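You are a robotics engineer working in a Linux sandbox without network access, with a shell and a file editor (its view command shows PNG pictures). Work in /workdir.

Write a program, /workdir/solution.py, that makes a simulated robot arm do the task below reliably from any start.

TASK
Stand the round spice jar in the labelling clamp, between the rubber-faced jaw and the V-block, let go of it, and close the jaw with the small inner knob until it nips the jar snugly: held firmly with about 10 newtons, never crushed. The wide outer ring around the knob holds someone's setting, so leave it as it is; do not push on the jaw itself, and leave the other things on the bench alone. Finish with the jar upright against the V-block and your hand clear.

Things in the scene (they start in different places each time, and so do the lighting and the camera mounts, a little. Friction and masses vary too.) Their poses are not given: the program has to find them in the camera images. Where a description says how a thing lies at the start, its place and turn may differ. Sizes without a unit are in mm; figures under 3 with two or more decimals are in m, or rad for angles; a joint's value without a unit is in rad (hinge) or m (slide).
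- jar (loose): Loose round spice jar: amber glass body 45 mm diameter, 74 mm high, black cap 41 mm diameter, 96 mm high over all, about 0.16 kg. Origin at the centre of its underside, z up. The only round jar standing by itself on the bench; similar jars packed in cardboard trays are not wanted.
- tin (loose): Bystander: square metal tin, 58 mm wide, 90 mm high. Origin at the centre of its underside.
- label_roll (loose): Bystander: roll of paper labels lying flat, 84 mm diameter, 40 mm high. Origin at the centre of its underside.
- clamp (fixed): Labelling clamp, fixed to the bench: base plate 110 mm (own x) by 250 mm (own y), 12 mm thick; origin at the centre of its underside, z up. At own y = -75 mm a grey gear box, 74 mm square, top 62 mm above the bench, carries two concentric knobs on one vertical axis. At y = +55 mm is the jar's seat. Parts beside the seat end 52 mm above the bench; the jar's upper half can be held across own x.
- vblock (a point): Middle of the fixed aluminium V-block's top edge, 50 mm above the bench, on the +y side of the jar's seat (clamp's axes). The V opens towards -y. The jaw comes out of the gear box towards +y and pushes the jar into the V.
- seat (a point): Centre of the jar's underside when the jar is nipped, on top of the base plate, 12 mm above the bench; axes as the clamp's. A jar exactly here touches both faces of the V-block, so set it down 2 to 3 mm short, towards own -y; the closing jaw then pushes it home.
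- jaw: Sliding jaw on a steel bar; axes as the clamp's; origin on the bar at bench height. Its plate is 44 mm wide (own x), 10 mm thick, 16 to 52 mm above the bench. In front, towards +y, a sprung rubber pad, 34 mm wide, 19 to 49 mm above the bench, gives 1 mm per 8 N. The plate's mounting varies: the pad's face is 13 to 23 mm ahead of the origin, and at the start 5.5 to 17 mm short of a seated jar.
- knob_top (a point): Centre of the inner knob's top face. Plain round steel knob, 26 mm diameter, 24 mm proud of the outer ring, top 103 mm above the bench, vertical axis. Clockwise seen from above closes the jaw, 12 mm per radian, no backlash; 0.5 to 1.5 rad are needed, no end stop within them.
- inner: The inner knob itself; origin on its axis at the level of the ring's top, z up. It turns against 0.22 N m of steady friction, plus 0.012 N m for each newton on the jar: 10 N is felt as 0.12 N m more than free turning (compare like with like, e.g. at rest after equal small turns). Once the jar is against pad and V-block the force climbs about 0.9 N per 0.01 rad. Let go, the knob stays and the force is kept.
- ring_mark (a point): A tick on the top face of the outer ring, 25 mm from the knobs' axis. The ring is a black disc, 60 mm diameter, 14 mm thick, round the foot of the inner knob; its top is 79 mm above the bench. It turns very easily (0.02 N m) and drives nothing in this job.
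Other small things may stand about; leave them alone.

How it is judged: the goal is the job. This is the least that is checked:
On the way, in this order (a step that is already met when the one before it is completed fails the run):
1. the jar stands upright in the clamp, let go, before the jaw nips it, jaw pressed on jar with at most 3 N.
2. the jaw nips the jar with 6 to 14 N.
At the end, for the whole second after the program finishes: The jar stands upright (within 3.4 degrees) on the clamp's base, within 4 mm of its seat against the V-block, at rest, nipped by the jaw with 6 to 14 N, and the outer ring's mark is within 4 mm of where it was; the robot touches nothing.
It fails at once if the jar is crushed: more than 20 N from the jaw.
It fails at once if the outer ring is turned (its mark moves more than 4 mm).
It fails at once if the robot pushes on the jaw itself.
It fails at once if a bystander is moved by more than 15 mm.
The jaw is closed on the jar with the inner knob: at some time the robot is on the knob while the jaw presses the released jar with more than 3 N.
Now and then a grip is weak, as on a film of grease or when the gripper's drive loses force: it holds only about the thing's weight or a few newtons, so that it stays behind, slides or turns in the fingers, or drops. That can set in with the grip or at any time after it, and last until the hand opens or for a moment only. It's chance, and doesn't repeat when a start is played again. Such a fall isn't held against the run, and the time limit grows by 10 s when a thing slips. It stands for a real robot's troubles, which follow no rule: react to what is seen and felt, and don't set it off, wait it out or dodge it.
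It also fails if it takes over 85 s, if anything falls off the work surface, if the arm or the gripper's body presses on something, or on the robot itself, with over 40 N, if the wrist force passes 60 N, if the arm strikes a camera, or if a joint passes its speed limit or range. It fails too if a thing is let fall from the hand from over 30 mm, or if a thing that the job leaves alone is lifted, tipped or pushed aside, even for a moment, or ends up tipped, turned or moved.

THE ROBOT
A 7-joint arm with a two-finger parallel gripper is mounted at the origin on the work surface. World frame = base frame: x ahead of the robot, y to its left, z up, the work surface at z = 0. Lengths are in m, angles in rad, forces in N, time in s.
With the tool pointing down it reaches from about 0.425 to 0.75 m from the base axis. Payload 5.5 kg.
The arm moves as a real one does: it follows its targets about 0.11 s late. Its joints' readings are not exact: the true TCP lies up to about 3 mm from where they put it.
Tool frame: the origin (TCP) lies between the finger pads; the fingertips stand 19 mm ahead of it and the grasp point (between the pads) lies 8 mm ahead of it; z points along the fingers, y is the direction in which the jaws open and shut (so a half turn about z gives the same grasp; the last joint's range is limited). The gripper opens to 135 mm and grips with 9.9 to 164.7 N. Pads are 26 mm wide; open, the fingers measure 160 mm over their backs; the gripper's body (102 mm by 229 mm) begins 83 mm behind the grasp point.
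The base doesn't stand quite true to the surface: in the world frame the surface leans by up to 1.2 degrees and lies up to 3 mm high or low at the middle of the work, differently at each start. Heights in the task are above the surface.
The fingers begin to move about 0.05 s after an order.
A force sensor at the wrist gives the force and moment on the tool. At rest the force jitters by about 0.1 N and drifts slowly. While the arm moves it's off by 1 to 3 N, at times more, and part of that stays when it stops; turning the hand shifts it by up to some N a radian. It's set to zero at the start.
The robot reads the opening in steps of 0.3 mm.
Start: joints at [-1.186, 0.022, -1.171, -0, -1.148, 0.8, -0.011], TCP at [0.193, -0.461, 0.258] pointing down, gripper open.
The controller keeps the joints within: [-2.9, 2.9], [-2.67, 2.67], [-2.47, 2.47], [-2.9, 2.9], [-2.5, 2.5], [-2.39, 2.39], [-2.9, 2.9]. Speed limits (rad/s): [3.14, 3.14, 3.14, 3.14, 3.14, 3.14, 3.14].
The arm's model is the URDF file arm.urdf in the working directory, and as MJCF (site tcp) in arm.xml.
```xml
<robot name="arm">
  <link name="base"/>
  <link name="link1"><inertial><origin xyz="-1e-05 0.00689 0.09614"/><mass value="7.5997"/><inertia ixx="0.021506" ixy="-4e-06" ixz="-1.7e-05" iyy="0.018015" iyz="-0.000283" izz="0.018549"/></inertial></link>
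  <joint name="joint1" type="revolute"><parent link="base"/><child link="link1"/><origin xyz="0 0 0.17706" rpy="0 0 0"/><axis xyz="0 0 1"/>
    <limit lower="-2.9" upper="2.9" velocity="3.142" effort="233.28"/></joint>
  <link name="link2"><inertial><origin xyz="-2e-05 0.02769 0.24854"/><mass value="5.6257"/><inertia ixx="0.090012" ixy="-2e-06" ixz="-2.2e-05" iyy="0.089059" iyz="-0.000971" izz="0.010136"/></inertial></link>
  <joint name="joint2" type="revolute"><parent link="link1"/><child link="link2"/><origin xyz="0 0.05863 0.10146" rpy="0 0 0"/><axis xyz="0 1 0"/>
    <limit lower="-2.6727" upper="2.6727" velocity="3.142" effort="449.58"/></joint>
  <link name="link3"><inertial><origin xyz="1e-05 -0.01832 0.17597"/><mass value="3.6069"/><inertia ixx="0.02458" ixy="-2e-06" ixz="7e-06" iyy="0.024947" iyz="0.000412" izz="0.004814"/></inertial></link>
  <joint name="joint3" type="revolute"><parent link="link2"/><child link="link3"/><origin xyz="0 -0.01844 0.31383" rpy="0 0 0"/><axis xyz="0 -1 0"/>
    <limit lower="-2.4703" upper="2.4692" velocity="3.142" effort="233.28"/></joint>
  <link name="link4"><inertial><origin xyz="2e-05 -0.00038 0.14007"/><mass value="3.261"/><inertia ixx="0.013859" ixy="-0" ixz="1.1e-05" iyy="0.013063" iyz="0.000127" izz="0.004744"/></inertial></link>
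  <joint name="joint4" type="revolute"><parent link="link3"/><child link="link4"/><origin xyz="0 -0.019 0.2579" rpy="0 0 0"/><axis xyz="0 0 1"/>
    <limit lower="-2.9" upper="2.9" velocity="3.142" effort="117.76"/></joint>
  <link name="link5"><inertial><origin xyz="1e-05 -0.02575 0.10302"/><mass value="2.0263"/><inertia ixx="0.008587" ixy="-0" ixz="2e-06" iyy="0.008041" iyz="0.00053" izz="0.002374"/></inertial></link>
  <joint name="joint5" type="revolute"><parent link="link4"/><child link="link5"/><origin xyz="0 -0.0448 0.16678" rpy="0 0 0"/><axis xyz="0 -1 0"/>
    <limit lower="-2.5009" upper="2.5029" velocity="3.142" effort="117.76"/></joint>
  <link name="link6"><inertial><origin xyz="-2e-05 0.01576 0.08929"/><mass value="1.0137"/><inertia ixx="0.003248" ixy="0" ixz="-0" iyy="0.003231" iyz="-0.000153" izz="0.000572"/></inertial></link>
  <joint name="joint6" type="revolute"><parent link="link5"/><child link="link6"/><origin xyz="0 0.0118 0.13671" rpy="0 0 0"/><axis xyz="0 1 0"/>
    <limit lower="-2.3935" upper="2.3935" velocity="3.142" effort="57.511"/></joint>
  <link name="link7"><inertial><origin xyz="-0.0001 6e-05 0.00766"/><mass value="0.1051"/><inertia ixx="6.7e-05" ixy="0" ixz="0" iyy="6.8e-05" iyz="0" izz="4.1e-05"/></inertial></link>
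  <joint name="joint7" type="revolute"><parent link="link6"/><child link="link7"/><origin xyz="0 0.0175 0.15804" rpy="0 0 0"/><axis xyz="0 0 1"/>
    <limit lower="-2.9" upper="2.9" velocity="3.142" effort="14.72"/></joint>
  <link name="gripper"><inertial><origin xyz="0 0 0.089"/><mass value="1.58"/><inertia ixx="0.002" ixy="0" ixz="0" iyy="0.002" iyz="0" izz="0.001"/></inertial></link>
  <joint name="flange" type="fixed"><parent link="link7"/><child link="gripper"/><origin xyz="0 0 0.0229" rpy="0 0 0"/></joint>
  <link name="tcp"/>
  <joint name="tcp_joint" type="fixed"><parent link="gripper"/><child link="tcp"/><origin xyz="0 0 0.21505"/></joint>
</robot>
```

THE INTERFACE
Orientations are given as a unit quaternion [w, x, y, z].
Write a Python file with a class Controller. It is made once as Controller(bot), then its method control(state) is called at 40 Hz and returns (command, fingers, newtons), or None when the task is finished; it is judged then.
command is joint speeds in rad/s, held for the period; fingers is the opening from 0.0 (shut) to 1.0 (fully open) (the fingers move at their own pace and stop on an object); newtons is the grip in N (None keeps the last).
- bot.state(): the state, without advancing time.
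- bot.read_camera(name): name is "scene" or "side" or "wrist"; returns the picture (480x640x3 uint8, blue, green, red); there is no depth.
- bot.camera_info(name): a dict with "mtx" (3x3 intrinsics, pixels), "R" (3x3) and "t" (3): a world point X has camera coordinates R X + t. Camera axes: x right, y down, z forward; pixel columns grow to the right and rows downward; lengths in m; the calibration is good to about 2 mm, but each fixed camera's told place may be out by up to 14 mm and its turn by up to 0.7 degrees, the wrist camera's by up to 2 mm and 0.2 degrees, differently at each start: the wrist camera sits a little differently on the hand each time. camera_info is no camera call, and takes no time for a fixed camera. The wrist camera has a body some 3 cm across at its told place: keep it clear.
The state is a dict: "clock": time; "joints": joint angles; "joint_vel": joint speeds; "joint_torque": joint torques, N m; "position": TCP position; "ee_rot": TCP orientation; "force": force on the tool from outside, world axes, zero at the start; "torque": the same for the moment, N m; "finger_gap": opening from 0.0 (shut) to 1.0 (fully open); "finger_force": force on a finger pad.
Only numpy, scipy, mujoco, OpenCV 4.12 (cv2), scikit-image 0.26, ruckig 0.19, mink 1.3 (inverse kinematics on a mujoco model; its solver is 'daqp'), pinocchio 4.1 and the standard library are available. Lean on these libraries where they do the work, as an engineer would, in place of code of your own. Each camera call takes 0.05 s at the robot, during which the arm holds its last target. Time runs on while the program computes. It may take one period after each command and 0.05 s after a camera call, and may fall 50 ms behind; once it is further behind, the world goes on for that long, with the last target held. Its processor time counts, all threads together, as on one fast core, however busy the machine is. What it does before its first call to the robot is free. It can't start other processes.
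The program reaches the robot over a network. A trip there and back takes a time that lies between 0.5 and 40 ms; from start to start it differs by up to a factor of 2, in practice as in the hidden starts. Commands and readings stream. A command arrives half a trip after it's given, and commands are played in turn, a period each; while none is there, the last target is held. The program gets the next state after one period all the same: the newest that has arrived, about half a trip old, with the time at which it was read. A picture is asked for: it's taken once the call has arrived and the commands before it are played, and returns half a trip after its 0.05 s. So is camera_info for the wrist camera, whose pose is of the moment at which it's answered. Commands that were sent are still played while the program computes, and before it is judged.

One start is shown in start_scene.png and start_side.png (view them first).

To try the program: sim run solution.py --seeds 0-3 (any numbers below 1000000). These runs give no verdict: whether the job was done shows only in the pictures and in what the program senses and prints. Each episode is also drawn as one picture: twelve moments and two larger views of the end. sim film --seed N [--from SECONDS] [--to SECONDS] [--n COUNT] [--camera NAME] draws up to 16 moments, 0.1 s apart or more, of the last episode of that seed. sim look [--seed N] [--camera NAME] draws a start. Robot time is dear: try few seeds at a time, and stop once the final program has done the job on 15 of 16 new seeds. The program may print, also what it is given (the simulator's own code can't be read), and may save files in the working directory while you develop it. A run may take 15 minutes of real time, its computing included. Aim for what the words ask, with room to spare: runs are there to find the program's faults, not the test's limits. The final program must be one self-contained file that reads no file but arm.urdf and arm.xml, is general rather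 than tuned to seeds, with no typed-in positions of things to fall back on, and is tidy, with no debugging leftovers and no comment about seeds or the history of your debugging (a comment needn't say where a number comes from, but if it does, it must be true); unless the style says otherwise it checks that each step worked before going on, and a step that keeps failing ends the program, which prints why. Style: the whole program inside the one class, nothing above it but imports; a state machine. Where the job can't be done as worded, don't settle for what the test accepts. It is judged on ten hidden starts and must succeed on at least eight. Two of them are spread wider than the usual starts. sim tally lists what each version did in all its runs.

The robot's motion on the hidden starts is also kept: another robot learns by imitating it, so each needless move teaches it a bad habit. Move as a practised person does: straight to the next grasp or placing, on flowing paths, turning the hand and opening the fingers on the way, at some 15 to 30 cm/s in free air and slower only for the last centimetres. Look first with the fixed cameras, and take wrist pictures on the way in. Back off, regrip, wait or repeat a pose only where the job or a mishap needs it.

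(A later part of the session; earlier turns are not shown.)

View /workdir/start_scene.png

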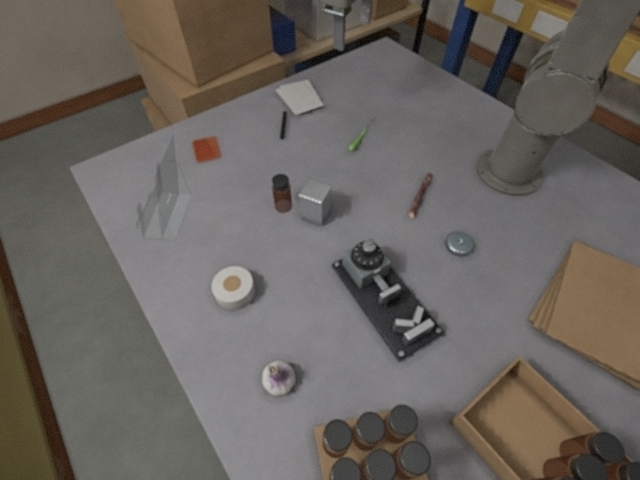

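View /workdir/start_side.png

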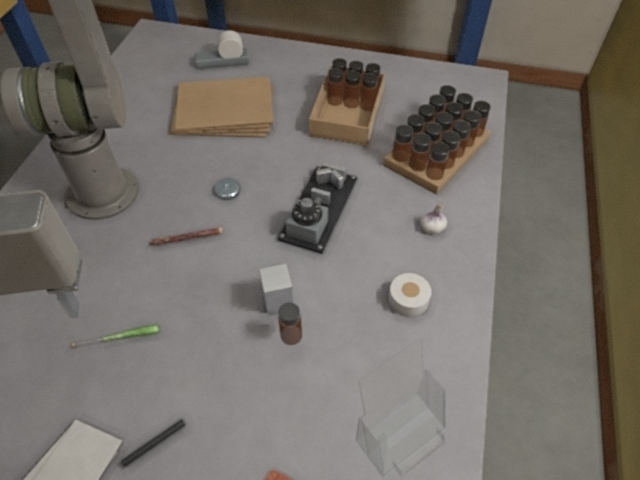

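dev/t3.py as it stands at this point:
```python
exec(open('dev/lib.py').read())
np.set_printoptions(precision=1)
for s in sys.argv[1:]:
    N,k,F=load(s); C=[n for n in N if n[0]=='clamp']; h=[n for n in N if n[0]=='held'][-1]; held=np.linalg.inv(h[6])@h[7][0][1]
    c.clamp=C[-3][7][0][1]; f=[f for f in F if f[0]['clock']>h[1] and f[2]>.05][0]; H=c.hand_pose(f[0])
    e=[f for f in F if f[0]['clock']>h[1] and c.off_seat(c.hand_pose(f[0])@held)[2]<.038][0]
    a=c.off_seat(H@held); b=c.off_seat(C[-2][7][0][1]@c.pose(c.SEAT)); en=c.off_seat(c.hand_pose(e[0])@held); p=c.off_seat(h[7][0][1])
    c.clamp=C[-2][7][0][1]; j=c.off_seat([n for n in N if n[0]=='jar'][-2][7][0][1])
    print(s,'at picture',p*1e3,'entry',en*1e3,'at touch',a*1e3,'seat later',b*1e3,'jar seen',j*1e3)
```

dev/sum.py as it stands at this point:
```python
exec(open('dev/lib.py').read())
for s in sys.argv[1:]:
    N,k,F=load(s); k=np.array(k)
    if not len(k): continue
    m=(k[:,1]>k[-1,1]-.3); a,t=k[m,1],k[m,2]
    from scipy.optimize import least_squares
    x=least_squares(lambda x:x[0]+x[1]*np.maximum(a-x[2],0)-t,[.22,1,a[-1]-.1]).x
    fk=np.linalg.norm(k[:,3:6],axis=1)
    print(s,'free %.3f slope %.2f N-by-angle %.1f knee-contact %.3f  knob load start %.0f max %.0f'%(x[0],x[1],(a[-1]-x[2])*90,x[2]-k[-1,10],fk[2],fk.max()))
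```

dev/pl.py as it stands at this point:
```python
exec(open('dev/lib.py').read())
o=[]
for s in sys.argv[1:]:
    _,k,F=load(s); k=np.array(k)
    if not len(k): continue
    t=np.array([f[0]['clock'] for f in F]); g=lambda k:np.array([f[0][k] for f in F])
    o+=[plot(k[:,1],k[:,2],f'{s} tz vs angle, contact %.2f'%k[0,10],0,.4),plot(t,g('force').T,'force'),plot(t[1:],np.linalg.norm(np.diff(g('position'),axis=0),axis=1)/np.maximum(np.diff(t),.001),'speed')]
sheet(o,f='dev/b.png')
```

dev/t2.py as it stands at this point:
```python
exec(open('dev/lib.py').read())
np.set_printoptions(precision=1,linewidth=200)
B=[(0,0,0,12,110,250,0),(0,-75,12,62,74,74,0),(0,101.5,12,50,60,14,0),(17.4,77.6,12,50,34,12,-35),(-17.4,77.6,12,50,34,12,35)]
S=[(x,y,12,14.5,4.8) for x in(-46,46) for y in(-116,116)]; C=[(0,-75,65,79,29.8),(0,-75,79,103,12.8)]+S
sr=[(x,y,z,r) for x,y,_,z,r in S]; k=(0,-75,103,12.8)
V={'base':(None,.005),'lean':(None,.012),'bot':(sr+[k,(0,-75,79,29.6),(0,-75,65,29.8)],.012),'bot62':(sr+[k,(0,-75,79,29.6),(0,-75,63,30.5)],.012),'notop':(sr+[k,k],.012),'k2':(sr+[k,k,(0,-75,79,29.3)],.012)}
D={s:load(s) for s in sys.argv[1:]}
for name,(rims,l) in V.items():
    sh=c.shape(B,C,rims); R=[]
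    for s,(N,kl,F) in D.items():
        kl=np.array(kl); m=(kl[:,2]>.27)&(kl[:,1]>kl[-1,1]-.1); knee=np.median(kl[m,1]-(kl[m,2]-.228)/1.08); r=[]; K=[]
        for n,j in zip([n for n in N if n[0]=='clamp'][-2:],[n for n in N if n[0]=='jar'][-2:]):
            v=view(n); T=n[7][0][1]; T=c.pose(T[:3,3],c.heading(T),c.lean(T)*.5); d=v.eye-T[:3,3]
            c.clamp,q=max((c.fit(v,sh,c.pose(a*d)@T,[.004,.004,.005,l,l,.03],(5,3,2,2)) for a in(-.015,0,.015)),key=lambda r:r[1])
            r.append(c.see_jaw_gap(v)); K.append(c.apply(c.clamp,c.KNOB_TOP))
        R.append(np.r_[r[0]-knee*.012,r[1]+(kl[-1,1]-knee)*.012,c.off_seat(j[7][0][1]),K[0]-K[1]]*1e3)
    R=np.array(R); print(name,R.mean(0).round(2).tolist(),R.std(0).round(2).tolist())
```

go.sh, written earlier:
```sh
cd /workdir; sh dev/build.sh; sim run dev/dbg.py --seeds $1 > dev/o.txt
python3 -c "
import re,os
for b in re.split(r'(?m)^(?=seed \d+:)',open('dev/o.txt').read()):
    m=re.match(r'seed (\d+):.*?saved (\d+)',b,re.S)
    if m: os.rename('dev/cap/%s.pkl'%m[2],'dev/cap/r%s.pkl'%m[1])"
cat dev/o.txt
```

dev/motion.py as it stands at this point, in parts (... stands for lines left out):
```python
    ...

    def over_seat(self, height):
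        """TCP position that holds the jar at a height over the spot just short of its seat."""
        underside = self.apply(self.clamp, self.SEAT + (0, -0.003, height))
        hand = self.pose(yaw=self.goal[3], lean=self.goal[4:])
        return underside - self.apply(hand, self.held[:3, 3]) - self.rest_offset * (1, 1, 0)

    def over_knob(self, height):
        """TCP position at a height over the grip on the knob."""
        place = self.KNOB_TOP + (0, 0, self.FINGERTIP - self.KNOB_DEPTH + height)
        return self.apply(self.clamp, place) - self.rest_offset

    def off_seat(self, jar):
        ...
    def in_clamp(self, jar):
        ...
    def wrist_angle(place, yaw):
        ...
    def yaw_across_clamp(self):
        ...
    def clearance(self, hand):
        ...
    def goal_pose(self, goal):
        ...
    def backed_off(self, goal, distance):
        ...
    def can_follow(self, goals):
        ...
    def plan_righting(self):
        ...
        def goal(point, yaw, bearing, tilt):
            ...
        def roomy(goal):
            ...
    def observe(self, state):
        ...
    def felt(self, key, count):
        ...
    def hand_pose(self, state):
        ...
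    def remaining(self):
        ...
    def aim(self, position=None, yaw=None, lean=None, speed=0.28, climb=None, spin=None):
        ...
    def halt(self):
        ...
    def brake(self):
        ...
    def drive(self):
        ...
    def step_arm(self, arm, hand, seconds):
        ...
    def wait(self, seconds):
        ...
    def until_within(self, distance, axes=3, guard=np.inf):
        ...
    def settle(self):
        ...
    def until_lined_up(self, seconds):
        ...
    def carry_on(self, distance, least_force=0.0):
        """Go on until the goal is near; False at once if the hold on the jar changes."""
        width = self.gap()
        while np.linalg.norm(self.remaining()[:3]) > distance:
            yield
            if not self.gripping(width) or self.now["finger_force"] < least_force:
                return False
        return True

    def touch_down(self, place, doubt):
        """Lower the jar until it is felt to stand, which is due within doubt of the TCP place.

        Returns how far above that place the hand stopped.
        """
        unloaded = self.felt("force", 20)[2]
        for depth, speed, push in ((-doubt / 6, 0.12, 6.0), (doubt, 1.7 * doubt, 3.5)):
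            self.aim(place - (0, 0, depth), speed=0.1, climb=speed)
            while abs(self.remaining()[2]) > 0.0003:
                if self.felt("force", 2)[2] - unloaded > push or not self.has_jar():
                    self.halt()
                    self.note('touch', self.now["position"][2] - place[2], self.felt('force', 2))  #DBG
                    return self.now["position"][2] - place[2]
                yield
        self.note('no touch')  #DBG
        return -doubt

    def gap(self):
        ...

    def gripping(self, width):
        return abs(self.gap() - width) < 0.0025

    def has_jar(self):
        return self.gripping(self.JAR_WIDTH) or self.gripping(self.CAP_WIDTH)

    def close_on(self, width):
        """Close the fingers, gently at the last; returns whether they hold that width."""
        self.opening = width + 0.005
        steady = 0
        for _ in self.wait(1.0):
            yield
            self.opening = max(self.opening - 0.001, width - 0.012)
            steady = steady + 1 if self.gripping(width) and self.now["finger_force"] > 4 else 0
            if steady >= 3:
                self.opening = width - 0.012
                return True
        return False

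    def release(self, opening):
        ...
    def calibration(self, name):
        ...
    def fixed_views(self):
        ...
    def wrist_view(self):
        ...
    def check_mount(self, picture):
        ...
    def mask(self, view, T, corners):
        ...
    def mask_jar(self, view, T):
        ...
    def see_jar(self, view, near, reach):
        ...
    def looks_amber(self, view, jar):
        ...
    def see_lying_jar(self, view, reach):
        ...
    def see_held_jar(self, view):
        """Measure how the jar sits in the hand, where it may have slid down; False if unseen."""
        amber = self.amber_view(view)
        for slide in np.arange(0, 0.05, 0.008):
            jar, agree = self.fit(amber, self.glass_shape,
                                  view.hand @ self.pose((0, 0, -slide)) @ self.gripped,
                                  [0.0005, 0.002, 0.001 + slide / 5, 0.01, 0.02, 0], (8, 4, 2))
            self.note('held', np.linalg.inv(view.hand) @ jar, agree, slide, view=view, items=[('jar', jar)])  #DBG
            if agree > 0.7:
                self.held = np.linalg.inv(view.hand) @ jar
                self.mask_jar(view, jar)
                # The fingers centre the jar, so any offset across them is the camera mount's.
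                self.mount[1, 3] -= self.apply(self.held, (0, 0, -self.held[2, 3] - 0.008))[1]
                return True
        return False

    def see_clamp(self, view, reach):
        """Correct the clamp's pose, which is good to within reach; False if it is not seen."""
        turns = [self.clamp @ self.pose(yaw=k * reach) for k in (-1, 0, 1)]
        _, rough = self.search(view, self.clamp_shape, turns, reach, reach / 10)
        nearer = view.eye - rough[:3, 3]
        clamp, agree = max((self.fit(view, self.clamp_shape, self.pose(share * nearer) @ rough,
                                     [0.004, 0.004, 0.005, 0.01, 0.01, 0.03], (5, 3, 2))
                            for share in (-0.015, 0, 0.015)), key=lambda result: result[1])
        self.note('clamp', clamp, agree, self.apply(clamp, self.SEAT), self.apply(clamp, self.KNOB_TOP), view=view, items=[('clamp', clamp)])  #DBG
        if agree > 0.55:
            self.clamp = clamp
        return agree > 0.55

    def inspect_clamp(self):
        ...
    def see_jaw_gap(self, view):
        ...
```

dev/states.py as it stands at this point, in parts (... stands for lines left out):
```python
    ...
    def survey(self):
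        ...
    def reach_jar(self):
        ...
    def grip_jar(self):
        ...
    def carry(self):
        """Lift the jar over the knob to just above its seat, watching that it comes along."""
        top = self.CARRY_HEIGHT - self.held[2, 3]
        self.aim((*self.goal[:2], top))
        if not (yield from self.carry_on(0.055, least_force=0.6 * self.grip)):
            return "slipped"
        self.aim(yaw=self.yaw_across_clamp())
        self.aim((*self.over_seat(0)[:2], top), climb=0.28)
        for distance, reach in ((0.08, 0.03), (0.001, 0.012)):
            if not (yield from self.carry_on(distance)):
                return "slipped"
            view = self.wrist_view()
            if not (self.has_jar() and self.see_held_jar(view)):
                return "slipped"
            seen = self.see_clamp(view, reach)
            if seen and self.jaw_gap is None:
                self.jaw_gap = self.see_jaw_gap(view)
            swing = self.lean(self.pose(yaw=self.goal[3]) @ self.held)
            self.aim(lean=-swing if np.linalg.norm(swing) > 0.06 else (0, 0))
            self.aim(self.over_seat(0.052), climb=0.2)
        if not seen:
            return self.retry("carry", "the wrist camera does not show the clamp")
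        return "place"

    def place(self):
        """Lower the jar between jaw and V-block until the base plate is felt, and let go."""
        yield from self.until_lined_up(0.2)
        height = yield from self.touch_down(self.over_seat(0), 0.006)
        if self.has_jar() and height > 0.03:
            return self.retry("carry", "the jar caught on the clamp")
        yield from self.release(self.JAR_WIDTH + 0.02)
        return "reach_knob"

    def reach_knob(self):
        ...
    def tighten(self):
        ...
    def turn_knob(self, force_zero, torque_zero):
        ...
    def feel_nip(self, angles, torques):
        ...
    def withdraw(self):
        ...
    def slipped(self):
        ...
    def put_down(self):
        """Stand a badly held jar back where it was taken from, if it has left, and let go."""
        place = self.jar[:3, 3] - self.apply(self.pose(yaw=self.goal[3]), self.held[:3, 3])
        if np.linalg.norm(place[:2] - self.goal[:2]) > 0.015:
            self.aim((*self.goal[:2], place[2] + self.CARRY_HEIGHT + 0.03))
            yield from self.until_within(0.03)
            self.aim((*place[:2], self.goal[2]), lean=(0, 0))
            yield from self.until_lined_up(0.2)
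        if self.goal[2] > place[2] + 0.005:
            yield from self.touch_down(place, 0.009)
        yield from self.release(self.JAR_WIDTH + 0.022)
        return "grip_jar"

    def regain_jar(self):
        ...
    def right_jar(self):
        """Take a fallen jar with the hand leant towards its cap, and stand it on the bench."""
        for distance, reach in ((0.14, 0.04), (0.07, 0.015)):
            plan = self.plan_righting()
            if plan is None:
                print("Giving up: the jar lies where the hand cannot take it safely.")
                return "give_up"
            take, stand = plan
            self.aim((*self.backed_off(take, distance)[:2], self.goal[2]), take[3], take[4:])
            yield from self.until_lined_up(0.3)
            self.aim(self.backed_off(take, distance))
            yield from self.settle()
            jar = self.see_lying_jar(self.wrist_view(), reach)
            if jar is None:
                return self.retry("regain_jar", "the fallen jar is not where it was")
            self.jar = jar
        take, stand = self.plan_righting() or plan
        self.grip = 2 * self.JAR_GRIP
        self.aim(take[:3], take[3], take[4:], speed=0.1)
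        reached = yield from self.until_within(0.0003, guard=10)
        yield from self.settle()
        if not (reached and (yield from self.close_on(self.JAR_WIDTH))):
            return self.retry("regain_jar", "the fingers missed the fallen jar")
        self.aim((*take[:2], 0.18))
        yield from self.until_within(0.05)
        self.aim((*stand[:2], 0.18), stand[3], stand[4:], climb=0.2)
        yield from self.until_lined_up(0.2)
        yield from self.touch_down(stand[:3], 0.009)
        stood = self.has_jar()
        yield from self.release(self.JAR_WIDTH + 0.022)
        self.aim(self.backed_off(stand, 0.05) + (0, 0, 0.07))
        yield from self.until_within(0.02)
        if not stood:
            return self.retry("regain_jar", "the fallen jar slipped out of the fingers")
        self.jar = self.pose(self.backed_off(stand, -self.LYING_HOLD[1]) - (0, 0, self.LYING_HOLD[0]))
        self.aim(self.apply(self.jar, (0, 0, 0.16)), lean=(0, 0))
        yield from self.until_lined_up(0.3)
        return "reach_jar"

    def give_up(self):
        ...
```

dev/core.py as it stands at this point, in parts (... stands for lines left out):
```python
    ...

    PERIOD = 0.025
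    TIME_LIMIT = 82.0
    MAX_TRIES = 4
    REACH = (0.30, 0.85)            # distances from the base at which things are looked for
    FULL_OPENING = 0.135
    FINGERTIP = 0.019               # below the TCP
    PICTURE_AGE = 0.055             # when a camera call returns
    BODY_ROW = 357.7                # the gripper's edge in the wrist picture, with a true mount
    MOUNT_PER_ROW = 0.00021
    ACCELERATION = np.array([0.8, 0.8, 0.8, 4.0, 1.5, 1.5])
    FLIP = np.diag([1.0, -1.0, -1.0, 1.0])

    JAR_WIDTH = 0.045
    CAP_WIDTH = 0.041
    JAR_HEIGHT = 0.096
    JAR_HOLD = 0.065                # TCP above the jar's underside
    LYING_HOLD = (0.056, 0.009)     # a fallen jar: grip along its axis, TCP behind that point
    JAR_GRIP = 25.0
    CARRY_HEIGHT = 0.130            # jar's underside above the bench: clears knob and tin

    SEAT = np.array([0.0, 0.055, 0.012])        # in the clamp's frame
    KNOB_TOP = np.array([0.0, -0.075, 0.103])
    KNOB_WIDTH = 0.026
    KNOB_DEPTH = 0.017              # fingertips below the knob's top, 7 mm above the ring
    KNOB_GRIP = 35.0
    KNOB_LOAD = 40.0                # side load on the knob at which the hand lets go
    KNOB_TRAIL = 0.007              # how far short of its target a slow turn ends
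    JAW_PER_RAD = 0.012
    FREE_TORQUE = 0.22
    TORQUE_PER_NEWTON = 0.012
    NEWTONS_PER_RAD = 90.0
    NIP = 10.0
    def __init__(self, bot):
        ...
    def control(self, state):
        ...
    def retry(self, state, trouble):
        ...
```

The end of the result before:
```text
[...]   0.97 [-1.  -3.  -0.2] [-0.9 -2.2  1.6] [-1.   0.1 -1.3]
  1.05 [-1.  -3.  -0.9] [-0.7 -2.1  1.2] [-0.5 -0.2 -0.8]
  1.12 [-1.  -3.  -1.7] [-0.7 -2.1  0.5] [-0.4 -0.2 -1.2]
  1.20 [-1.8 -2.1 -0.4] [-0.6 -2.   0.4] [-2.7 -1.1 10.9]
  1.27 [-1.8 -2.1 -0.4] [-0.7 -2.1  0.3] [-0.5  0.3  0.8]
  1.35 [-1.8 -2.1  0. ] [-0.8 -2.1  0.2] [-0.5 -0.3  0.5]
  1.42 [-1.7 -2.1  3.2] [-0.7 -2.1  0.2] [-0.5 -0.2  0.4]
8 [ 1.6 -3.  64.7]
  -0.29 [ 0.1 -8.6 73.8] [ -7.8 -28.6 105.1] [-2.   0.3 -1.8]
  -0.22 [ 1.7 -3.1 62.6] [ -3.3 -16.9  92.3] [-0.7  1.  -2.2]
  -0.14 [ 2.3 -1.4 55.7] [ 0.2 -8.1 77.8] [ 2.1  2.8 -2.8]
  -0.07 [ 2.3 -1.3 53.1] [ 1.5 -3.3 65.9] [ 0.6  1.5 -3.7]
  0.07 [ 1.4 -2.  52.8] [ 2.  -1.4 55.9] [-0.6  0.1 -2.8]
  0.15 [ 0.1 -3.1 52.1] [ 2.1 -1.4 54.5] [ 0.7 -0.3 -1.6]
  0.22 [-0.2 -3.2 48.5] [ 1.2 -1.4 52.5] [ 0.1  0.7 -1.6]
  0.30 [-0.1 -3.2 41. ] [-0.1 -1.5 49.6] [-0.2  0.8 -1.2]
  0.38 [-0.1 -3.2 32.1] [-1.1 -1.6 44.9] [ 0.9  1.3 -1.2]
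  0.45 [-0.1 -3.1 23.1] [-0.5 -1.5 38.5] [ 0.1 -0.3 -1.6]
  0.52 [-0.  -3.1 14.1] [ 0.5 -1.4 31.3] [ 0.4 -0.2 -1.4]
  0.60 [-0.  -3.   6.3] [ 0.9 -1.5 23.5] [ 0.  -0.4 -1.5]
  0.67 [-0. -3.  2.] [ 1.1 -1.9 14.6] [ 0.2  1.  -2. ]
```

```bash
cd /workdir; python3 - <<'E'
exec(open('dev/ed.py').read())
f='dev/motion.py'
between(f,"        underside = self.apply(self.clamp","    def over_knob",'''        short = 0.003 if (self.jaw_gap or 0) < 0.008 else 0.0036
        underside = self.apply(self.clamp, self.SEAT + (0, -short, height))
        hand = self.pose(yaw=self.goal[3], lean=self.goal[4:])
        return underside - self.apply(hand, self.held[:3, 3])

''')
between(f,"    def touch_down","    def gap(",'''    def trim(self, place):
        """Edge the goal on where joint friction leaves the hand beside a place; returns the miss."""
        miss = place[:2] - self.now["position"][:2]
        nudge = 0.1 * np.clip(miss - np.clip(miss, -0.0002, 0.0002), -0.001, 0.001)
        self.goal[:2] = place[:2] + np.clip(self.goal[:2] + nudge - place[:2], -0.002, 0.002)
        return np.linalg.norm(miss)

    def touch_down(self, place, doubt):
        """Lower the jar until it is felt to stand, which is due within doubt of the TCP place.

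        Stops as well if the jar slips. Returns how far above that place the hand stopped.
        """
        unloaded, width = self.felt("force", 20)[2], self.gap()
        for depth, speed, push in ((-doubt / 4, 0.1, 6.0), (doubt, 1.7 * doubt, 3.5)):
            self.aim((*self.goal[:2], place[2] - depth), speed=0.1, climb=speed)
            while abs(self.remaining()[2]) > 0.0003:
                if self.felt("force", 2)[2] - unloaded > push or not self.still_holds(width):
                    self.halt()
                    self.note('touch', (self.now["position"] - place) * 1000, self.felt('force', 2))  #DBG
                    return self.now["position"][2] - place[2]
                self.trim(place)
                yield
        self.note('no touch')  #DBG
        return -doubt

''')
sub(f,"    def close_on",'''    def still_holds(self, width):
        return self.has_jar() and abs(self.gap() - width) < 0.0015

    def close_on''')
sub(f,"if not self.gripping(width) or self.now","if not self.still_holds(width) or self.now")
between(f,"        for slide in np.arange(0, 0.05","    def see_clamp",'''        jar, best = None, 0.65
        for slide in sorted(np.arange(-2, 8) * 0.007, key=abs):
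            fitted, agree = self.fit(amber, self.glass_shape,
                                     view.hand @ self.pose((0, 0, -slide)) @ self.gripped,
                                     [0.0005, 0.002, 0.004 if slide else 0.001, 0.01, 0.02, 0],
                                     (8, 4, 2))
            if agree > best:
                jar, best = fitted, agree
            if agree > 0.85:
                break
        if jar is None:
            return False
        self.held = np.linalg.inv(view.hand) @ jar
        self.note('held', self.held, best, view=view, items=[('jar', jar)])  #DBG
        self.mask_jar(view, jar)
        # The fingers centre the jar, so any offset across them is the camera mount's.
        self.mount[1, 3] -= self.apply(self.held, (0, 0, -self.held[2, 3] - 0.008))[1]
        return True

''')
f='dev/states.py'
sub(f,"            self.aim(self.over_seat(0.052), climb=0.2)\n",'''            # Arrive a little short: the joints follow a small last step better than a step back.
            self.aim(self.over_seat(0.053) - 0.002 * onward, climb=0.2)
''')
sub(f,"        for distance, reach in ((0.08, 0.03)","        onward = self.remaining()[:3] * (1, 1, 0)\n        onward /= max(np.linalg.norm(onward), 0.02)\n        for distance, reach in ((0.08, 0.03)")
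between(f,"        yield from self.until_lined_up(0.2)\n        height =","        yield from self.release(self.JAR_WIDTH + 0.02)",'''        entry, width = self.over_seat(0.044), self.gap()
        self.aim(entry, speed=0.1, climb=0.04)
        for _ in self.wait(1.0):
            yield
            if self.trim(entry) < 0.0008 and np.linalg.norm(self.remaining()[:2]) < 0.0005:
                break
        height = yield from self.touch_down(self.over_seat(0), 0.006)
        if self.still_holds(width) and height > 0.03:
            return self.retry("carry", "the jar caught on the clamp")
''')
sub(f,"0.6 * self.grip","0.75 * self.grip"); sub(f,"self.grip = 2 * self.JAR_GRIP","self.grip = 1.5 * self.JAR_GRIP")
sub('dev/core.py',"JAR_GRIP = 25.0","JAR_GRIP = 17.0"); sub('dev/core.py',"PICTURE_AGE = 0.055","PICTURE_AGE = 0.061")
sub(f,'''        height = yield from self.touch_down(self.over_seat(0), 0.006)
        if self.still_holds(width) and height > 0.03:
            return self.retry("carry", "the jar caught on the clamp")
''','''        if self.still_holds(width):
            height = yield from self.touch_down(self.over_seat(0), 0.006)
            if self.still_holds(width) and height > 0.03:
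                return self.retry("carry", "the jar caught on the clamp")
''')
E
echo "{(.5365,-.27):('x',0.05,1.2,.0455,0),(.457,-.2):('x',1.2,.11,.046,0),(.645,-.222):('x',1.2,.5,.028,0),(.616,-.251):('place',0.1,.4,.047,0),(.48,-.147):('tighten',3.3,.4,.028,0),(.599,-.145):('carry',1.0,.06,.0455,0)}" > dev/when
EXTRA=dev/inject.py sh dev/go.sh 11-15 | grep -v -e amber -e drawn -e ' clamp <' -e 'mount' -e yaw -e pinch; python3 dev/t3.py 11 12 14 15;python3 dev/sum.py 11 12 13 15
```

```text
seed 11: ran (16.0 s, 0.46 s of it while the program computed)
  peaks (forces smoothed over 0.04 s; joint_speed as a share of its limit): {'wrist_N': 33.99, 'joint_speed': 0.41}
  printed:
    ('x', 1.2, 0.11, 0.046, 0)
    0.54 state reach_jar
    1.95 jar <[ 461.3 -197.6   -8.9] y0.000 l[-0.002 -0.007]> 0.7963 [-0.0522 -0.3304 -0.0209]
    2.02 state grip_jar
    2.47 jar <[ 457.6 -198.8   -8.9] y-0.000 l[-0.007 -0.007]> 0.9018 [-0.055  -0.3331 -0.0209]
    3.22 state carry
    4.97 held <[ -1.5  -0.4 -64.9] y-0.000 l[-0.005 -0.021]> 0.8571
    4.97 jaw 0.0108 0.95
    5.68 held <[ -1.6  -0.4 -64.9] y-0.000 l[-0.006 -0.019]> 0.9714
    5.68 state place
    7.31 touch [ 0.0566 -0.3385 -3.2655] [-0.7798  0.3614  1.9592]
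    7.46 state reach_knob
    8.90 jaw 0.0094 1.0
    8.90 jar <[650.5  81.2   7.9] y-0.432 l[-0.003 -0.009]> 0.8148 [ 0.0008 -0.0017  0.0018]
    9.47 state tighten
    13.65 nip 9.0771 0.2372 turned 0.9787 past contact 0.1943
    13.80 state withdraw
    14.64 jaw -0.0014 1.0
    14.64 jar <[650.7  84.8   7.2] y-0.431 l[-0.    -0.014]> 0.8818 [-0.0002  0.0006 -0.0012]
    Done: the jar is on its seat, nipped with about 9.1 N.
    saved 1799217970952746207
seed 12: ran (16.76 s, 0.5 s of it while the program computed)
  peaks (forces smoothed over 0.04 s; joint_speed as a share of its limit): {'wrist_N': 13.03, 'joint_speed': 0.5}
  printed:
    ('x', 1.2, 0.5, 0.028, 0)
    0.53 state reach_jar
    2.47 jar <[ 649.  -225.9    3.3] y0.000 l[-0.002 -0.007]> 0.8378 [ 0.1326 -0.3296 -0.0087]
    2.57 state grip_jar
    3.10 jar <[ 650.7 -225.4    4.6] y-0.000 l[-0.005 -0.011]> 0.9099 [ 0.1341 -0.3287 -0.0074]
    3.92 state carry
    5.71 held <[  0.2   0.3 -65.4] y0.000 l[-0.006  0.001]> 1.0
    5.71 jaw 0.0152 1.0
    6.45 held <[  0.4  -0.6 -65.5] y-0.000 l[-0.008 -0.001]> 1.0
    6.45 state place
    7.78 touch [ 0.4881 -0.8844  0.3826] [-1.2502  0.7423  2.5831]
    7.92 state reach_knob
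    9.54 jaw 0.0146 1.0
    9.54 jar <[623.3 125.9  12.5] y-0.296 l[-0.004 -0.01 ]> 0.9182 [ 0.0011 -0.0032 -0.0005]
    10.09 state tighten
    14.42 nip 10.6121 0.253 turned 1.3392 past contact 0.123
    14.57 state withdraw
    15.40 jaw -0.0015 0.95
    15.40 jar <[624.5 129.7  13.3] y-0.294 l[ 0.001 -0.014]> 0.8739 [0.     0.     0.0003]
    Done: the jar is on its seat, nipped with about 10.6 N.
    saved 1799217969235406508
seed 13: ran (15.13 s, 0.53 s of it while the program computed)
  peaks (forces smoothed over 0.04 s; joint_speed as a share of its limit): {'wrist_N': 50.52, 'joint_speed': 0.44}
  printed:
    ('place', 0.1, 0.4, 0.047, 0)
    0.55 state reach_jar
    2.33 jar <[ 625.7 -252.2    0.4] y0.000 l[ 0.005 -0.002]> 0.9732 [ 0.1313 -0.4293 -0.0116]
    2.48 state grip_jar
    2.98 jar <[ 627.3 -250.9    0.4] y0.000 l[0.004 0.006]> 0.9364 [ 0.1325 -0.4276 -0.0116]
    3.70 state carry
    5.84 held <[  0.2  -0.2 -65.7] y0.000 l[ 0.007 -0.01 ]> 0.9722
    5.84 jaw 0.0121 1.0
    6.58 held <[  0.3   0.5 -65.7] y0.000 l[ 0.009 -0.011]> 1.0
    6.58 state place
    7.03 state reach_knob
    8.18 jaw 0.0105 1.0
    8.18 jar <[603.3 187.6  15. ] y-0.225 l[0.012 0.011]> 0.844 [ 0.0022 -0.0047  0.0009]
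    8.73 state tighten
    12.78 nip 10.0084 0.2367 turned 1.0353 past contact 0.1627
    12.93 state withdraw
    13.77 jaw -0.0018 1.0
    13.77 jar <[603.  193.4  14. ] y-0.221 l[0.013 0.006]> 0.8288 [-0.0004  0.0004 -0.0003]
    Done: the jar is on its seat, nipped with about 10.0 N.
    saved 1799217968762341663
seed 14: ran (26.04 s, 0.55 s of it while the program computed)
  peaks (forces smoothed over 0.04 s; joint_speed as a share of its limit): {'wrist_N': 25.96, 'joint_speed': 0.5}
  printed:
    ('tighten', 3.3, 0.4, 0.028, 0)
    0.62 state reach_jar
    2.21 jar <[ 476.1 -146.3   -1.1] y0.000 l[-0.001 -0.005]> 0.9018 [-0.1623 -0.304  -0.0131]
    2.28 state grip_jar
    2.73 jar <[ 476.9 -144.3   -1. ] y-0.000 l[-0.005 -0.009]> 0.9464 [-0.1609 -0.3024 -0.013 ]
    3.45 state carry
    3.58 state slipped
    4.49 held <[  0.3  -0.3 -76.2] y0.000 l[-0.003  0.003]> 1.0
    4.5 s: the jar is badly held; trying again.
    4.49 state put_down
    4.64 state grip_jar
    4.70 jar <[ 477.7 -144.1   -1.2] y-0.000 l[-0.009 -0.011]> 0.9278 [-0.1601 -0.3025 -0.0132]
    5.42 state carry
    5.60 state slipped
    6.58 held <[  0.1   0.6 -91.4] y-0.000 l[-0.004  0.003]> 1.0
    6.6 s: the jar is badly held; trying again.
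    6.58 state put_down
    6.73 state grip_jar
    6.80 jar <[ 474.2 -145.4    0.4] y0.000 l[-0.008 -0.015]> 0.5152 [-0.1638 -0.3025 -0.0116]
    6.8 s: the jar is not between the fingers; trying again.
    6.80 state regain_jar
    7.52 jar <[ 476.6 -144.3   -2.9] y0.000 l[-0.003 -0.007]> 0.9091 [-0.1612 -0.3023 -0.0149]
    7.52 state reach_jar
    7.57 jar <[ 476.7 -144.3   -2.9] y-0.000 l[-0.006 -0.01 ]> 0.9545 [-0.1611 -0.3023 -0.0149]
    7.59 state grip_jar
    8.10 jar <[ 476.6 -144.4    0.2] y-0.000 l[-0.007 -0.01 ]> 0.9286 [-0.1612 -0.3024 -0.0118]
    8.97 state carry
    10.73 held <[ -0.4  -1.3 -64.4] y0.000 l[-0.006  0.003]> 1.0
    10.73 jaw 0.0123 1.0
    11.43 held <[ -0.3  -0.2 -64.3] y0.000 l[-0.003  0.005]> 1.0
    11.43 state place
    12.62 touch [0.2016 0.228  1.5427] [-0.4372  0.7762  2.1023]
    12.78 state reach_knob
    14.08 jaw 0.0109 1.0
    14.08 jar <[533.2 200.6  10.2] y0.318 l[-0.004 -0.009]> 0.9091 [ 0.0007 -0.0018  0.0025]
    14.73 state tighten
    18.3 s: the knob slipped in the fingers; trying again.
    18.33 state reach_knob
    19.39 jaw -0.0011 1.0
    19.39 jar <[533.3 202.7   9.4] y0.313 l[-0.004 -0.007]> 0.871 [0.0006 0.001  0.0023]
    19.94 state tighten
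    23.69 nip 9.9312 0.2154 turned 0.1556 past contact 0.246
    23.84 state withdraw
    24.68 jaw -0.0015 1.0
    24.68 jar <[531.7 203.2  10. ] y0.318 l[-0.002 -0.005]> 0.9273 [-0.0004  0.0001  0.0004]
    Done: the jar is on its seat, nipped with about 9.9 N.
    saved 1799217990533137764
seed 15: ran (15.22 s, 0.53 s of it while the program computed)
  peaks (forces smoothed over 0.04 s; joint_speed as a share of its limit): {'wrist_N': 11.67, 'joint_speed': 0.31}
  printed:
    ('carry', 1.0, 0.06, 0.0455, 0)
    0.57 state reach_jar
    2.48 jar <[ 603.2 -145.    -3.4] y0.000 l[ 0.002 -0.002]> 0.7778 [ 0.0471 -0.2729 -0.0154]
    2.58 state grip_jar
    3.02 jar <[ 601.2 -144.7   -5.6] y0.000 l[0.006 0.002]> 0.9018 [ 0.0452 -0.2734 -0.0176]
    3.77 state carry
    5.33 held <[  0.3   2.2 -71.7] y0.000 l[ 0.001 -0.02 ]> 0.8537
    5.33 jaw 0.0071 0.65
    6.04 held <[  0.3   0.2 -71.6] y0.000 l[ 0.001 -0.019]> 0.9474
    6.04 state place
    7.39 touch [0.5606 0.155  0.0718] [ 0.1368 -0.3084  3.5905]
    7.54 state reach_knob
    8.83 jaw 0.0072 0.95
    8.83 jar <[669.5 124.4  11.9] y-0.413 l[ 0.018 -0.003]> 0.8384 [ 0.0005 -0.002  -0.0014]
    9.46 state tighten
    12.88 nip 8.2714 0.2304 turned 0.7312 past contact 0.1283
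    13.03 state withdraw
    13.87 jaw -0.0015 1.0
    13.87 jar <[670.8 127.1  13.1] y-0.414 l[ 0.021 -0.002]> 0.8649 [-0.0002  0.0002 -0.0015]
    Done: the jar is on its seat, nipped with about 8.3 N.
    saved 1799217985217741163
5 run
11 at picture [ 2.4 -3.9 65.2] entry [-1.2 -3.9 37.4] at touch [ 0.2 -3.8 -3.3] seat later [ 1.3 -0.7 -1. ] jar seen [ 0.8 -1.7  1.8]
12 at picture [ 2.7 -7.5 62.1] entry [-1.5 -2.9 37.3] at touch [ 0.8 -4.2  0.4] seat later [ 0.7 -0.1  1.1] jar seen [ 1.1 -3.2 -0.5]
14 at picture [-2.7 -8.5 67.1] entry [-0.4 -1.5 36.9] at touch [-0.9 -2.7  2.5] seat later [ 0.9 -0.8 -0.6] jar seen [0.6 1.  2.3]
15 at picture [ 0.7 -2.3 63.3] entry [-0.4 -2.9 37. ] at touch [ 0.6 -2.5  0.1] seat later [ 0.7 -0.5 -0.2] jar seen [ 0.5 -2.  -1.4]
11 free 0.239 slope 0.94 N-by-angle 11.3 knee-contact 0.069  knob load start 4 max 35
12 free 0.256 slope 0.91 N-by-angle 12.1 knee-contact -0.012  knob load start 10 max 13
13 free 0.238 slope 0.84 N-by-angle 12.8 knee-contact 0.021  knob load start 18 max 18
15 free 0.232 slope 0.81 N-by-angle 12.0 knee-contact -0.005  knob load start 12 max 13
```

```bash
cd /workdir; python3 dev/pl.py 11 13 14; python3 - <<'E'
exec(open('/workdir/dev/lib.py').read())
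for f in load(13)[2]:
    st=f[0]
    if 6.65<st['clock']<7.45: print('%.2f z%.1f p%.1f Fz%.1f gap%.1f ff%.1f'%(st['clock'],st['position'][2]*1e3,f[1][2]*1e3,st['force'][2],st['finger_gap']*135,st['finger_force']),end=' | ')
N=load(11)[0]; n=[n for n in N if n[0]=='clamp']; j=[n for n in N if n[0]=='jar'][1]; m=[n for n in load(14)[0] if n[0]=='jar'][3]
print([c.apply(x[7][0][1],c.KNOB_TOP)*1e3 for x in n])
sheet([draw(view(x),x[7],k=4)[640:1460,940:1600] for x in (n[-2],j,m)])
E
```

View /workdir/dev/b.png

View /workdir/dev/a.png

```text
6.67 z132.5 p130.7 Fz-1.9 gap44.6 ff17.0 | 6.70 z132.2 p130.5 Fz-0.6 gap45.2 ff0.0 | 6.72 z131.9 p130.0 Fz0.0 gap45.8 ff0.0 | 6.75 z131.6 p129.2 Fz0.2 gap46.5 ff0.0 | 6.78 z131.1 p128.3 Fz-0.1 gap46.8 ff0.0 | 6.80 z130.6 p127.3 Fz0.2 gap46.8 ff0.0 | 6.83 z130.1 p126.3 Fz1.7 gap46.8 ff0.0 | 6.85 z129.3 p125.3 Fz0.1 gap47.1 ff0.0 | 6.88 z128.5 p124.5 Fz0.3 gap47.1 ff0.1 | 6.90 z127.7 p123.9 Fz18.2 gap47.1 ff9.6 | 6.92 z127.3 p123.6 Fz32.0 gap47.1 ff15.4 | 6.95 z127.0 p123.5 Fz41.4 gap47.7 ff20.1 | 6.97 z126.9 p123.5 Fz48.0 gap50.4 ff23.3 | 7.00 z126.7 p123.5 Fz50.6 gap54.0 ff24.6 | 7.03 z126.5 p123.5 Fz50.0 gap57.9 ff24.4 | 7.05 z126.3 p123.6 Fz50.4 gap60.9 ff24.8 | 7.08 z126.1 p124.0 Fz50.7 gap62.4 ff25.1 | 7.10 z126.0 p124.6 Fz50.2 gap63.6 ff25.1 | 7.12 z125.9 p125.6 Fz50.6 gap64.2 ff25.0 | 7.15 z125.9 p127.0 Fz50.3 gap64.6 ff24.8 | 7.17 z125.9 p128.6 Fz47.8 gap64.9 ff23.8 | 7.20 z126.0 p130.5 Fz38.8 gap64.9 ff19.1 | 7.22 z126.2 p132.4 Fz29.1 gap64.9 ff14.4 | 7.25 z126.4 p134.2 Fz20.0 gap64.9 ff9.8 | 7.28 z126.7 p136.0 Fz10.5 gap64.9 ff5.2 | 7.30 z127.2 p137.5 Fz2.5 gap64.9 ff1.2 | 7.33 z127.8 p138.7 Fz-0.9 gap64.9 ff0.0 | 7.35 z128.7 p139.5 Fz-0.1 gap64.9 ff0.0 | 7.38 z130.0 p140.0 Fz0.3 gap64.9 ff0.0 | 7.40 z131.4 p140.2 Fz1.0 gap64.9 ff0.0 | 7.42 z133.0 p140.3 Fz1.2 gap64.9 ff0.0 | [array([596.482, -32.247,  98.872]), array([594.17 , -33.253,  98.192]), array([595.419, -34.709,  97.046]), array([594.728, -33.89 ,  98.467])]
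```

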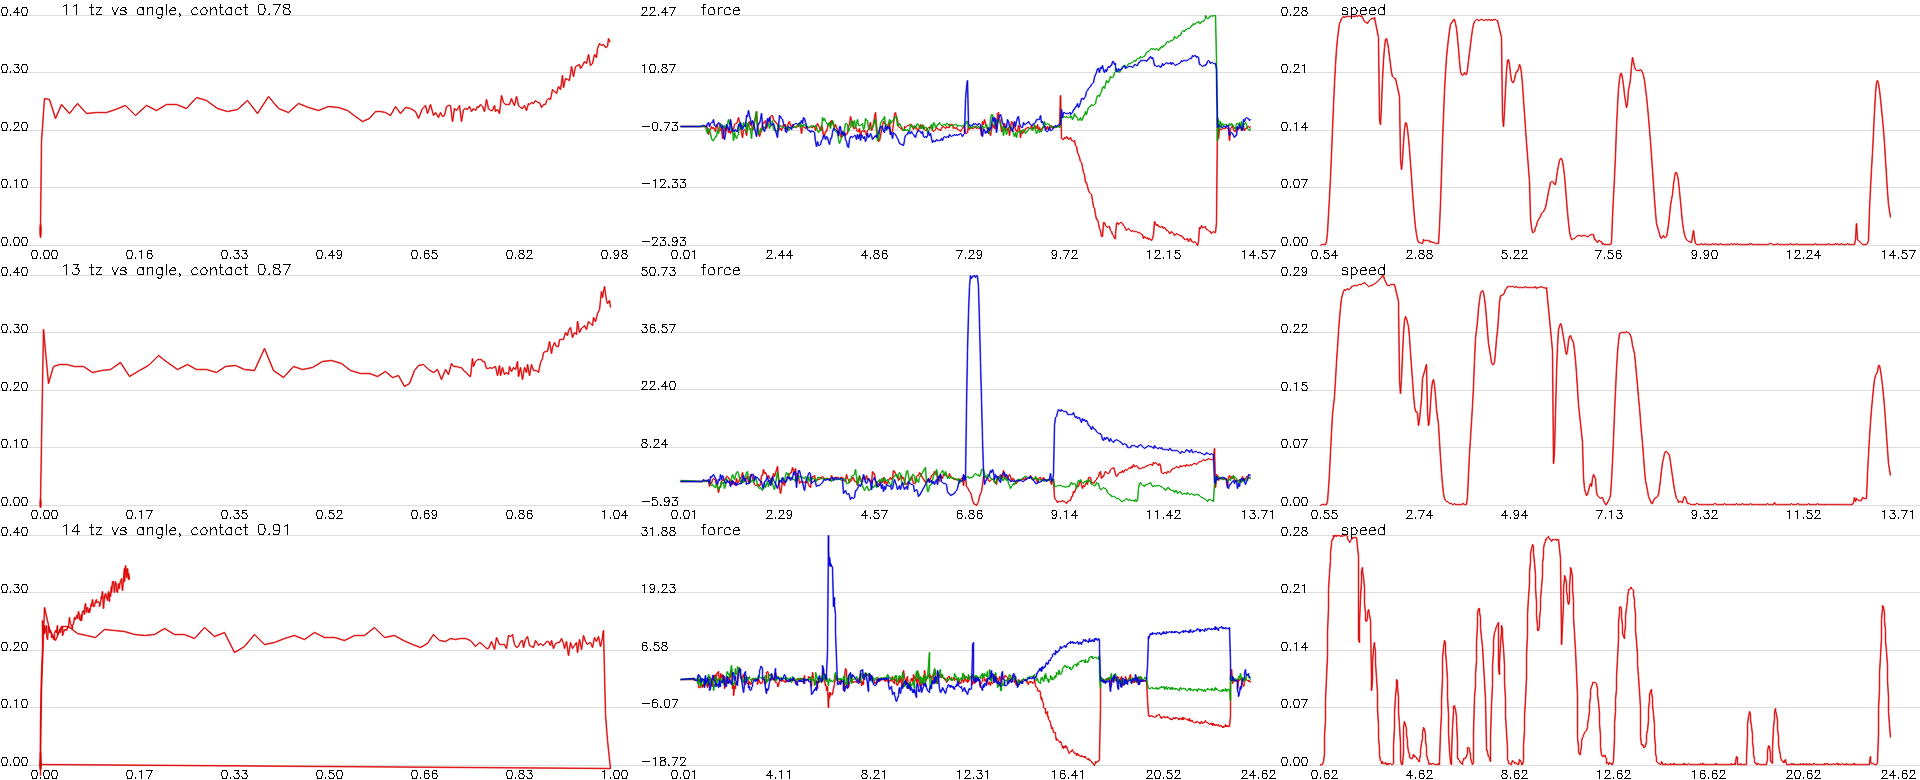

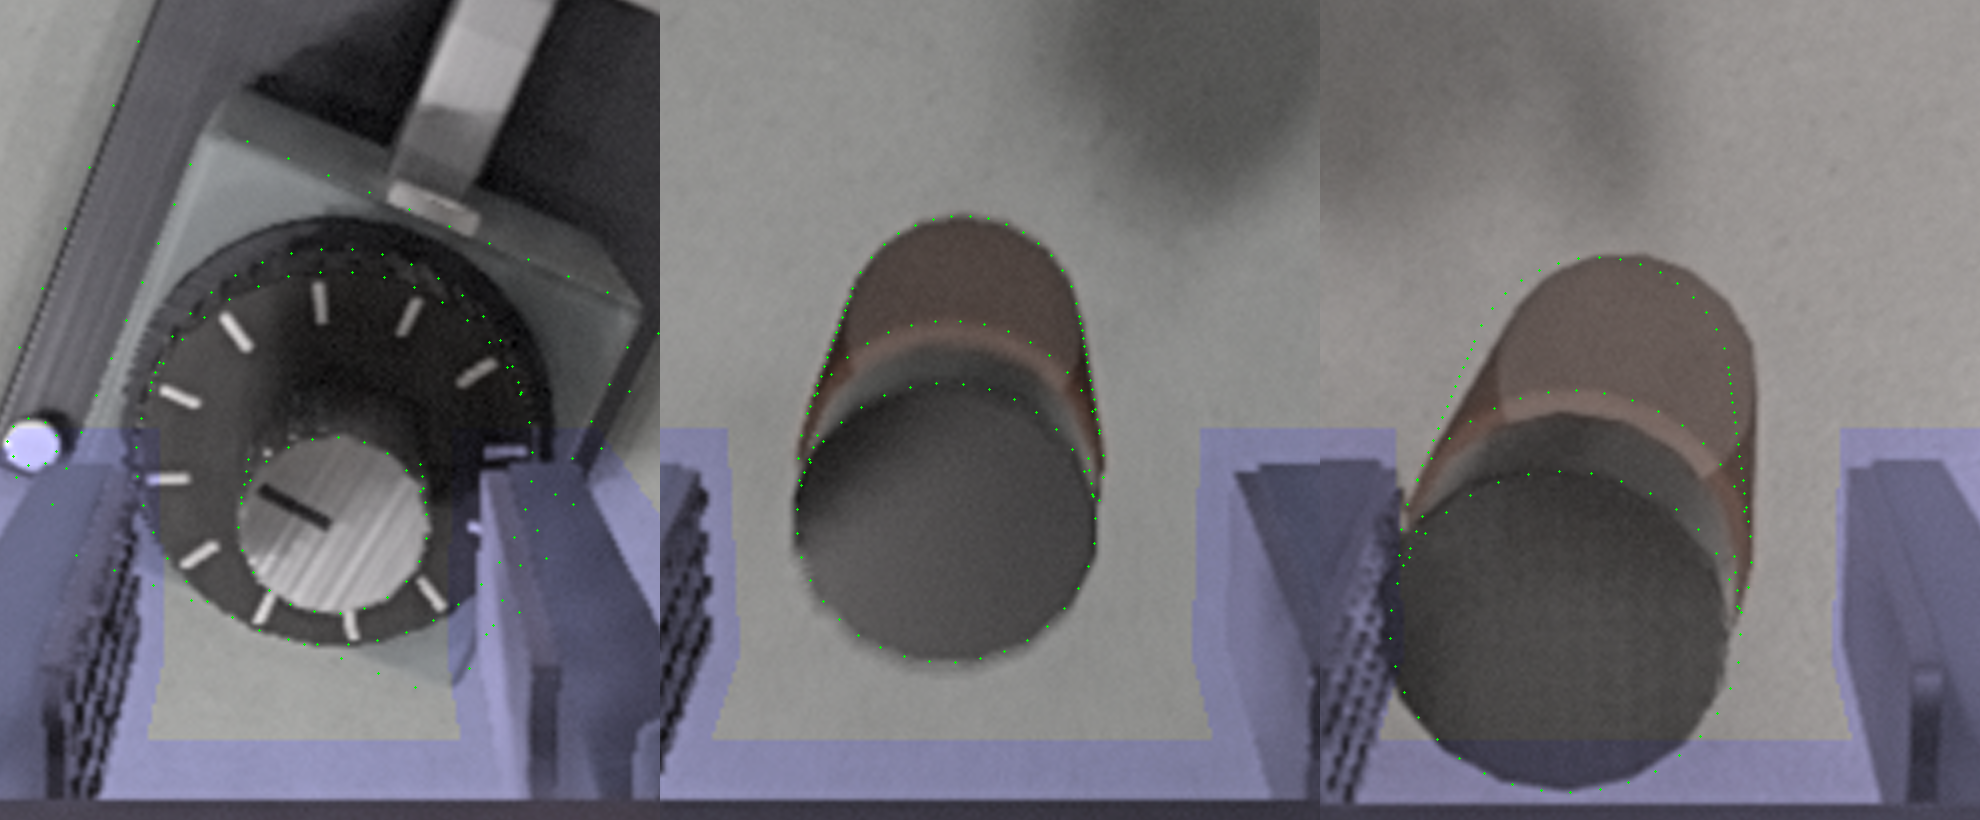

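```bash
cd /workdir; python3 - <<'E'
s=open('dev/t2.py').read()
i=s.index("V={"); j=s.index("D={")
s=s[:i]+"top=(0,-75,79,29.6);bot=(0,-75,65,29.8)\nV={'bot':(sr+[k,top,bot],.01)}\nfor r in (31.5,32,32.5,33): V['f%s'%r]=(sr+[k,top,(0,-75,62,r)],.01)\nV['kk']=(sr+[k,k,top,(0,-75,62,32.5)],.01);V['notop']=(sr+[k,k,(0,-75,62,32.5)],.01);V['65']=(sr+[k,k,top,(0,-75,65,33)],.01)\n"+s[j:]
open('dev/t2.py','w').write(s)
exec(open('dev/lib.py').read())
P=0
r=np.arange(27,36,.25)
for s in range(16):
  for n in [n for n in load(s)[0] if n[0]=='clamp'][-2:]:
    v=view(n); T=n[7][0][1]; e=c.apply(np.linalg.inv(T),v.eye); a0=np.arctan2(e[1]+.075,e[0]); o=[]
    for d in (-1.1,0,1.1):
        a=a0+d+np.linspace(-.2,.2,9)[:,None]; p=np.stack([r*np.cos(a),r*np.sin(a)-75,0*r*a+62],-1)/1e3
        o.append(r[np.gradient(c.sample(v.image,c.project(v,c.apply(T,p))).mean((0,2))).argmax()])
    print(np.array(o),end=' ')
E
echo; python3 dev/t2.py 0 1 2 3 4 5 6 7 8 9 11 12 13 15
```

```text
[33.75 33.75 34.  ] [33.75 33.75 33.75] [34.25 34.   34.  ] [34.5 34.  34. ] [33.25 33.5  33.75] [34.   33.5  33.75] [34.25 34.   34.  ] [33.75 33.75 34.  ] [33.75 33.75 33.75] [34.   33.75 34.  ] [34.   32.25 33.75] [34.5  33.75 33.  ] [34.   34.   33.25] [34.   33.75 33.75] [33.75 33.75 34.  ] [33.5 33.5 34. ] [34.25 33.75 34.  ] [34.   34.   33.75] [34.25 33.   34.25] [34.25 33.75 33.25] [34.25 34.   33.75] [34.5  34.25 33.75] [34.5  34.25 34.  ] [34.25 34.   34.  ] [34.   34.   34.25] [33.75 33.75 34.  ] [34. 34. 34.] [34. 34. 34.] [34.5  34.5  34.75] [34.   34.   34.25] [34.   33.75 34.  ] [33.   33.75 34.25] 
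bot [-0.31, 0.03, -0.28, 0.39, -1.07, -0.19, -0.21, -0.38] [0.36, 0.2, 0.22, 0.32, 1.07, 0.52, 0.32, 0.68]
f31.5 [-0.37, 0.04, -0.27, 0.34, -1.06, -0.16, -0.22, -0.36] [0.43, 0.18, 0.21, 0.34, 1.09, 0.54, 0.34, 0.85]
f32 [-0.22, 0.07, -0.27, 0.32, -1.02, -0.22, -0.14, -0.15] [0.39, 0.18, 0.2, 0.3, 1.02, 0.55, 0.34, 0.78]
f32.5 [-0.15, 0.13, -0.27, 0.31, -1.1, -0.31, -0.15, -0.2] [0.29, 0.17, 0.21, 0.31, 1.05, 0.56, 0.31, 0.67]
f33 [-0.07, 0.15, -0.28, 0.3, -1.13, -0.43, -0.04, -0.09] [0.27, 0.17, 0.21, 0.33, 1.1, 0.57, 0.32, 0.78]
kk [-0.2, 0.1, -0.28, 0.3, -1.08, -0.28, -0.19, -0.25] [0.29, 0.18, 0.21, 0.31, 1.07, 0.54, 0.3, 0.61]
notop [-0.17, 0.13, -0.27, 0.19, -0.92, -0.24, -0.24, -0.17] [0.29, 0.16, 0.21, 0.33, 1.08, 0.53, 0.3, 0.63]
65 [-0.15, 0.12, -0.29, 0.31, -1.17, -0.36, -0.14, -0.27] [0.29, 0.17, 0.2, 0.31, 1.12, 0.55, 0.29, 0.59]
```

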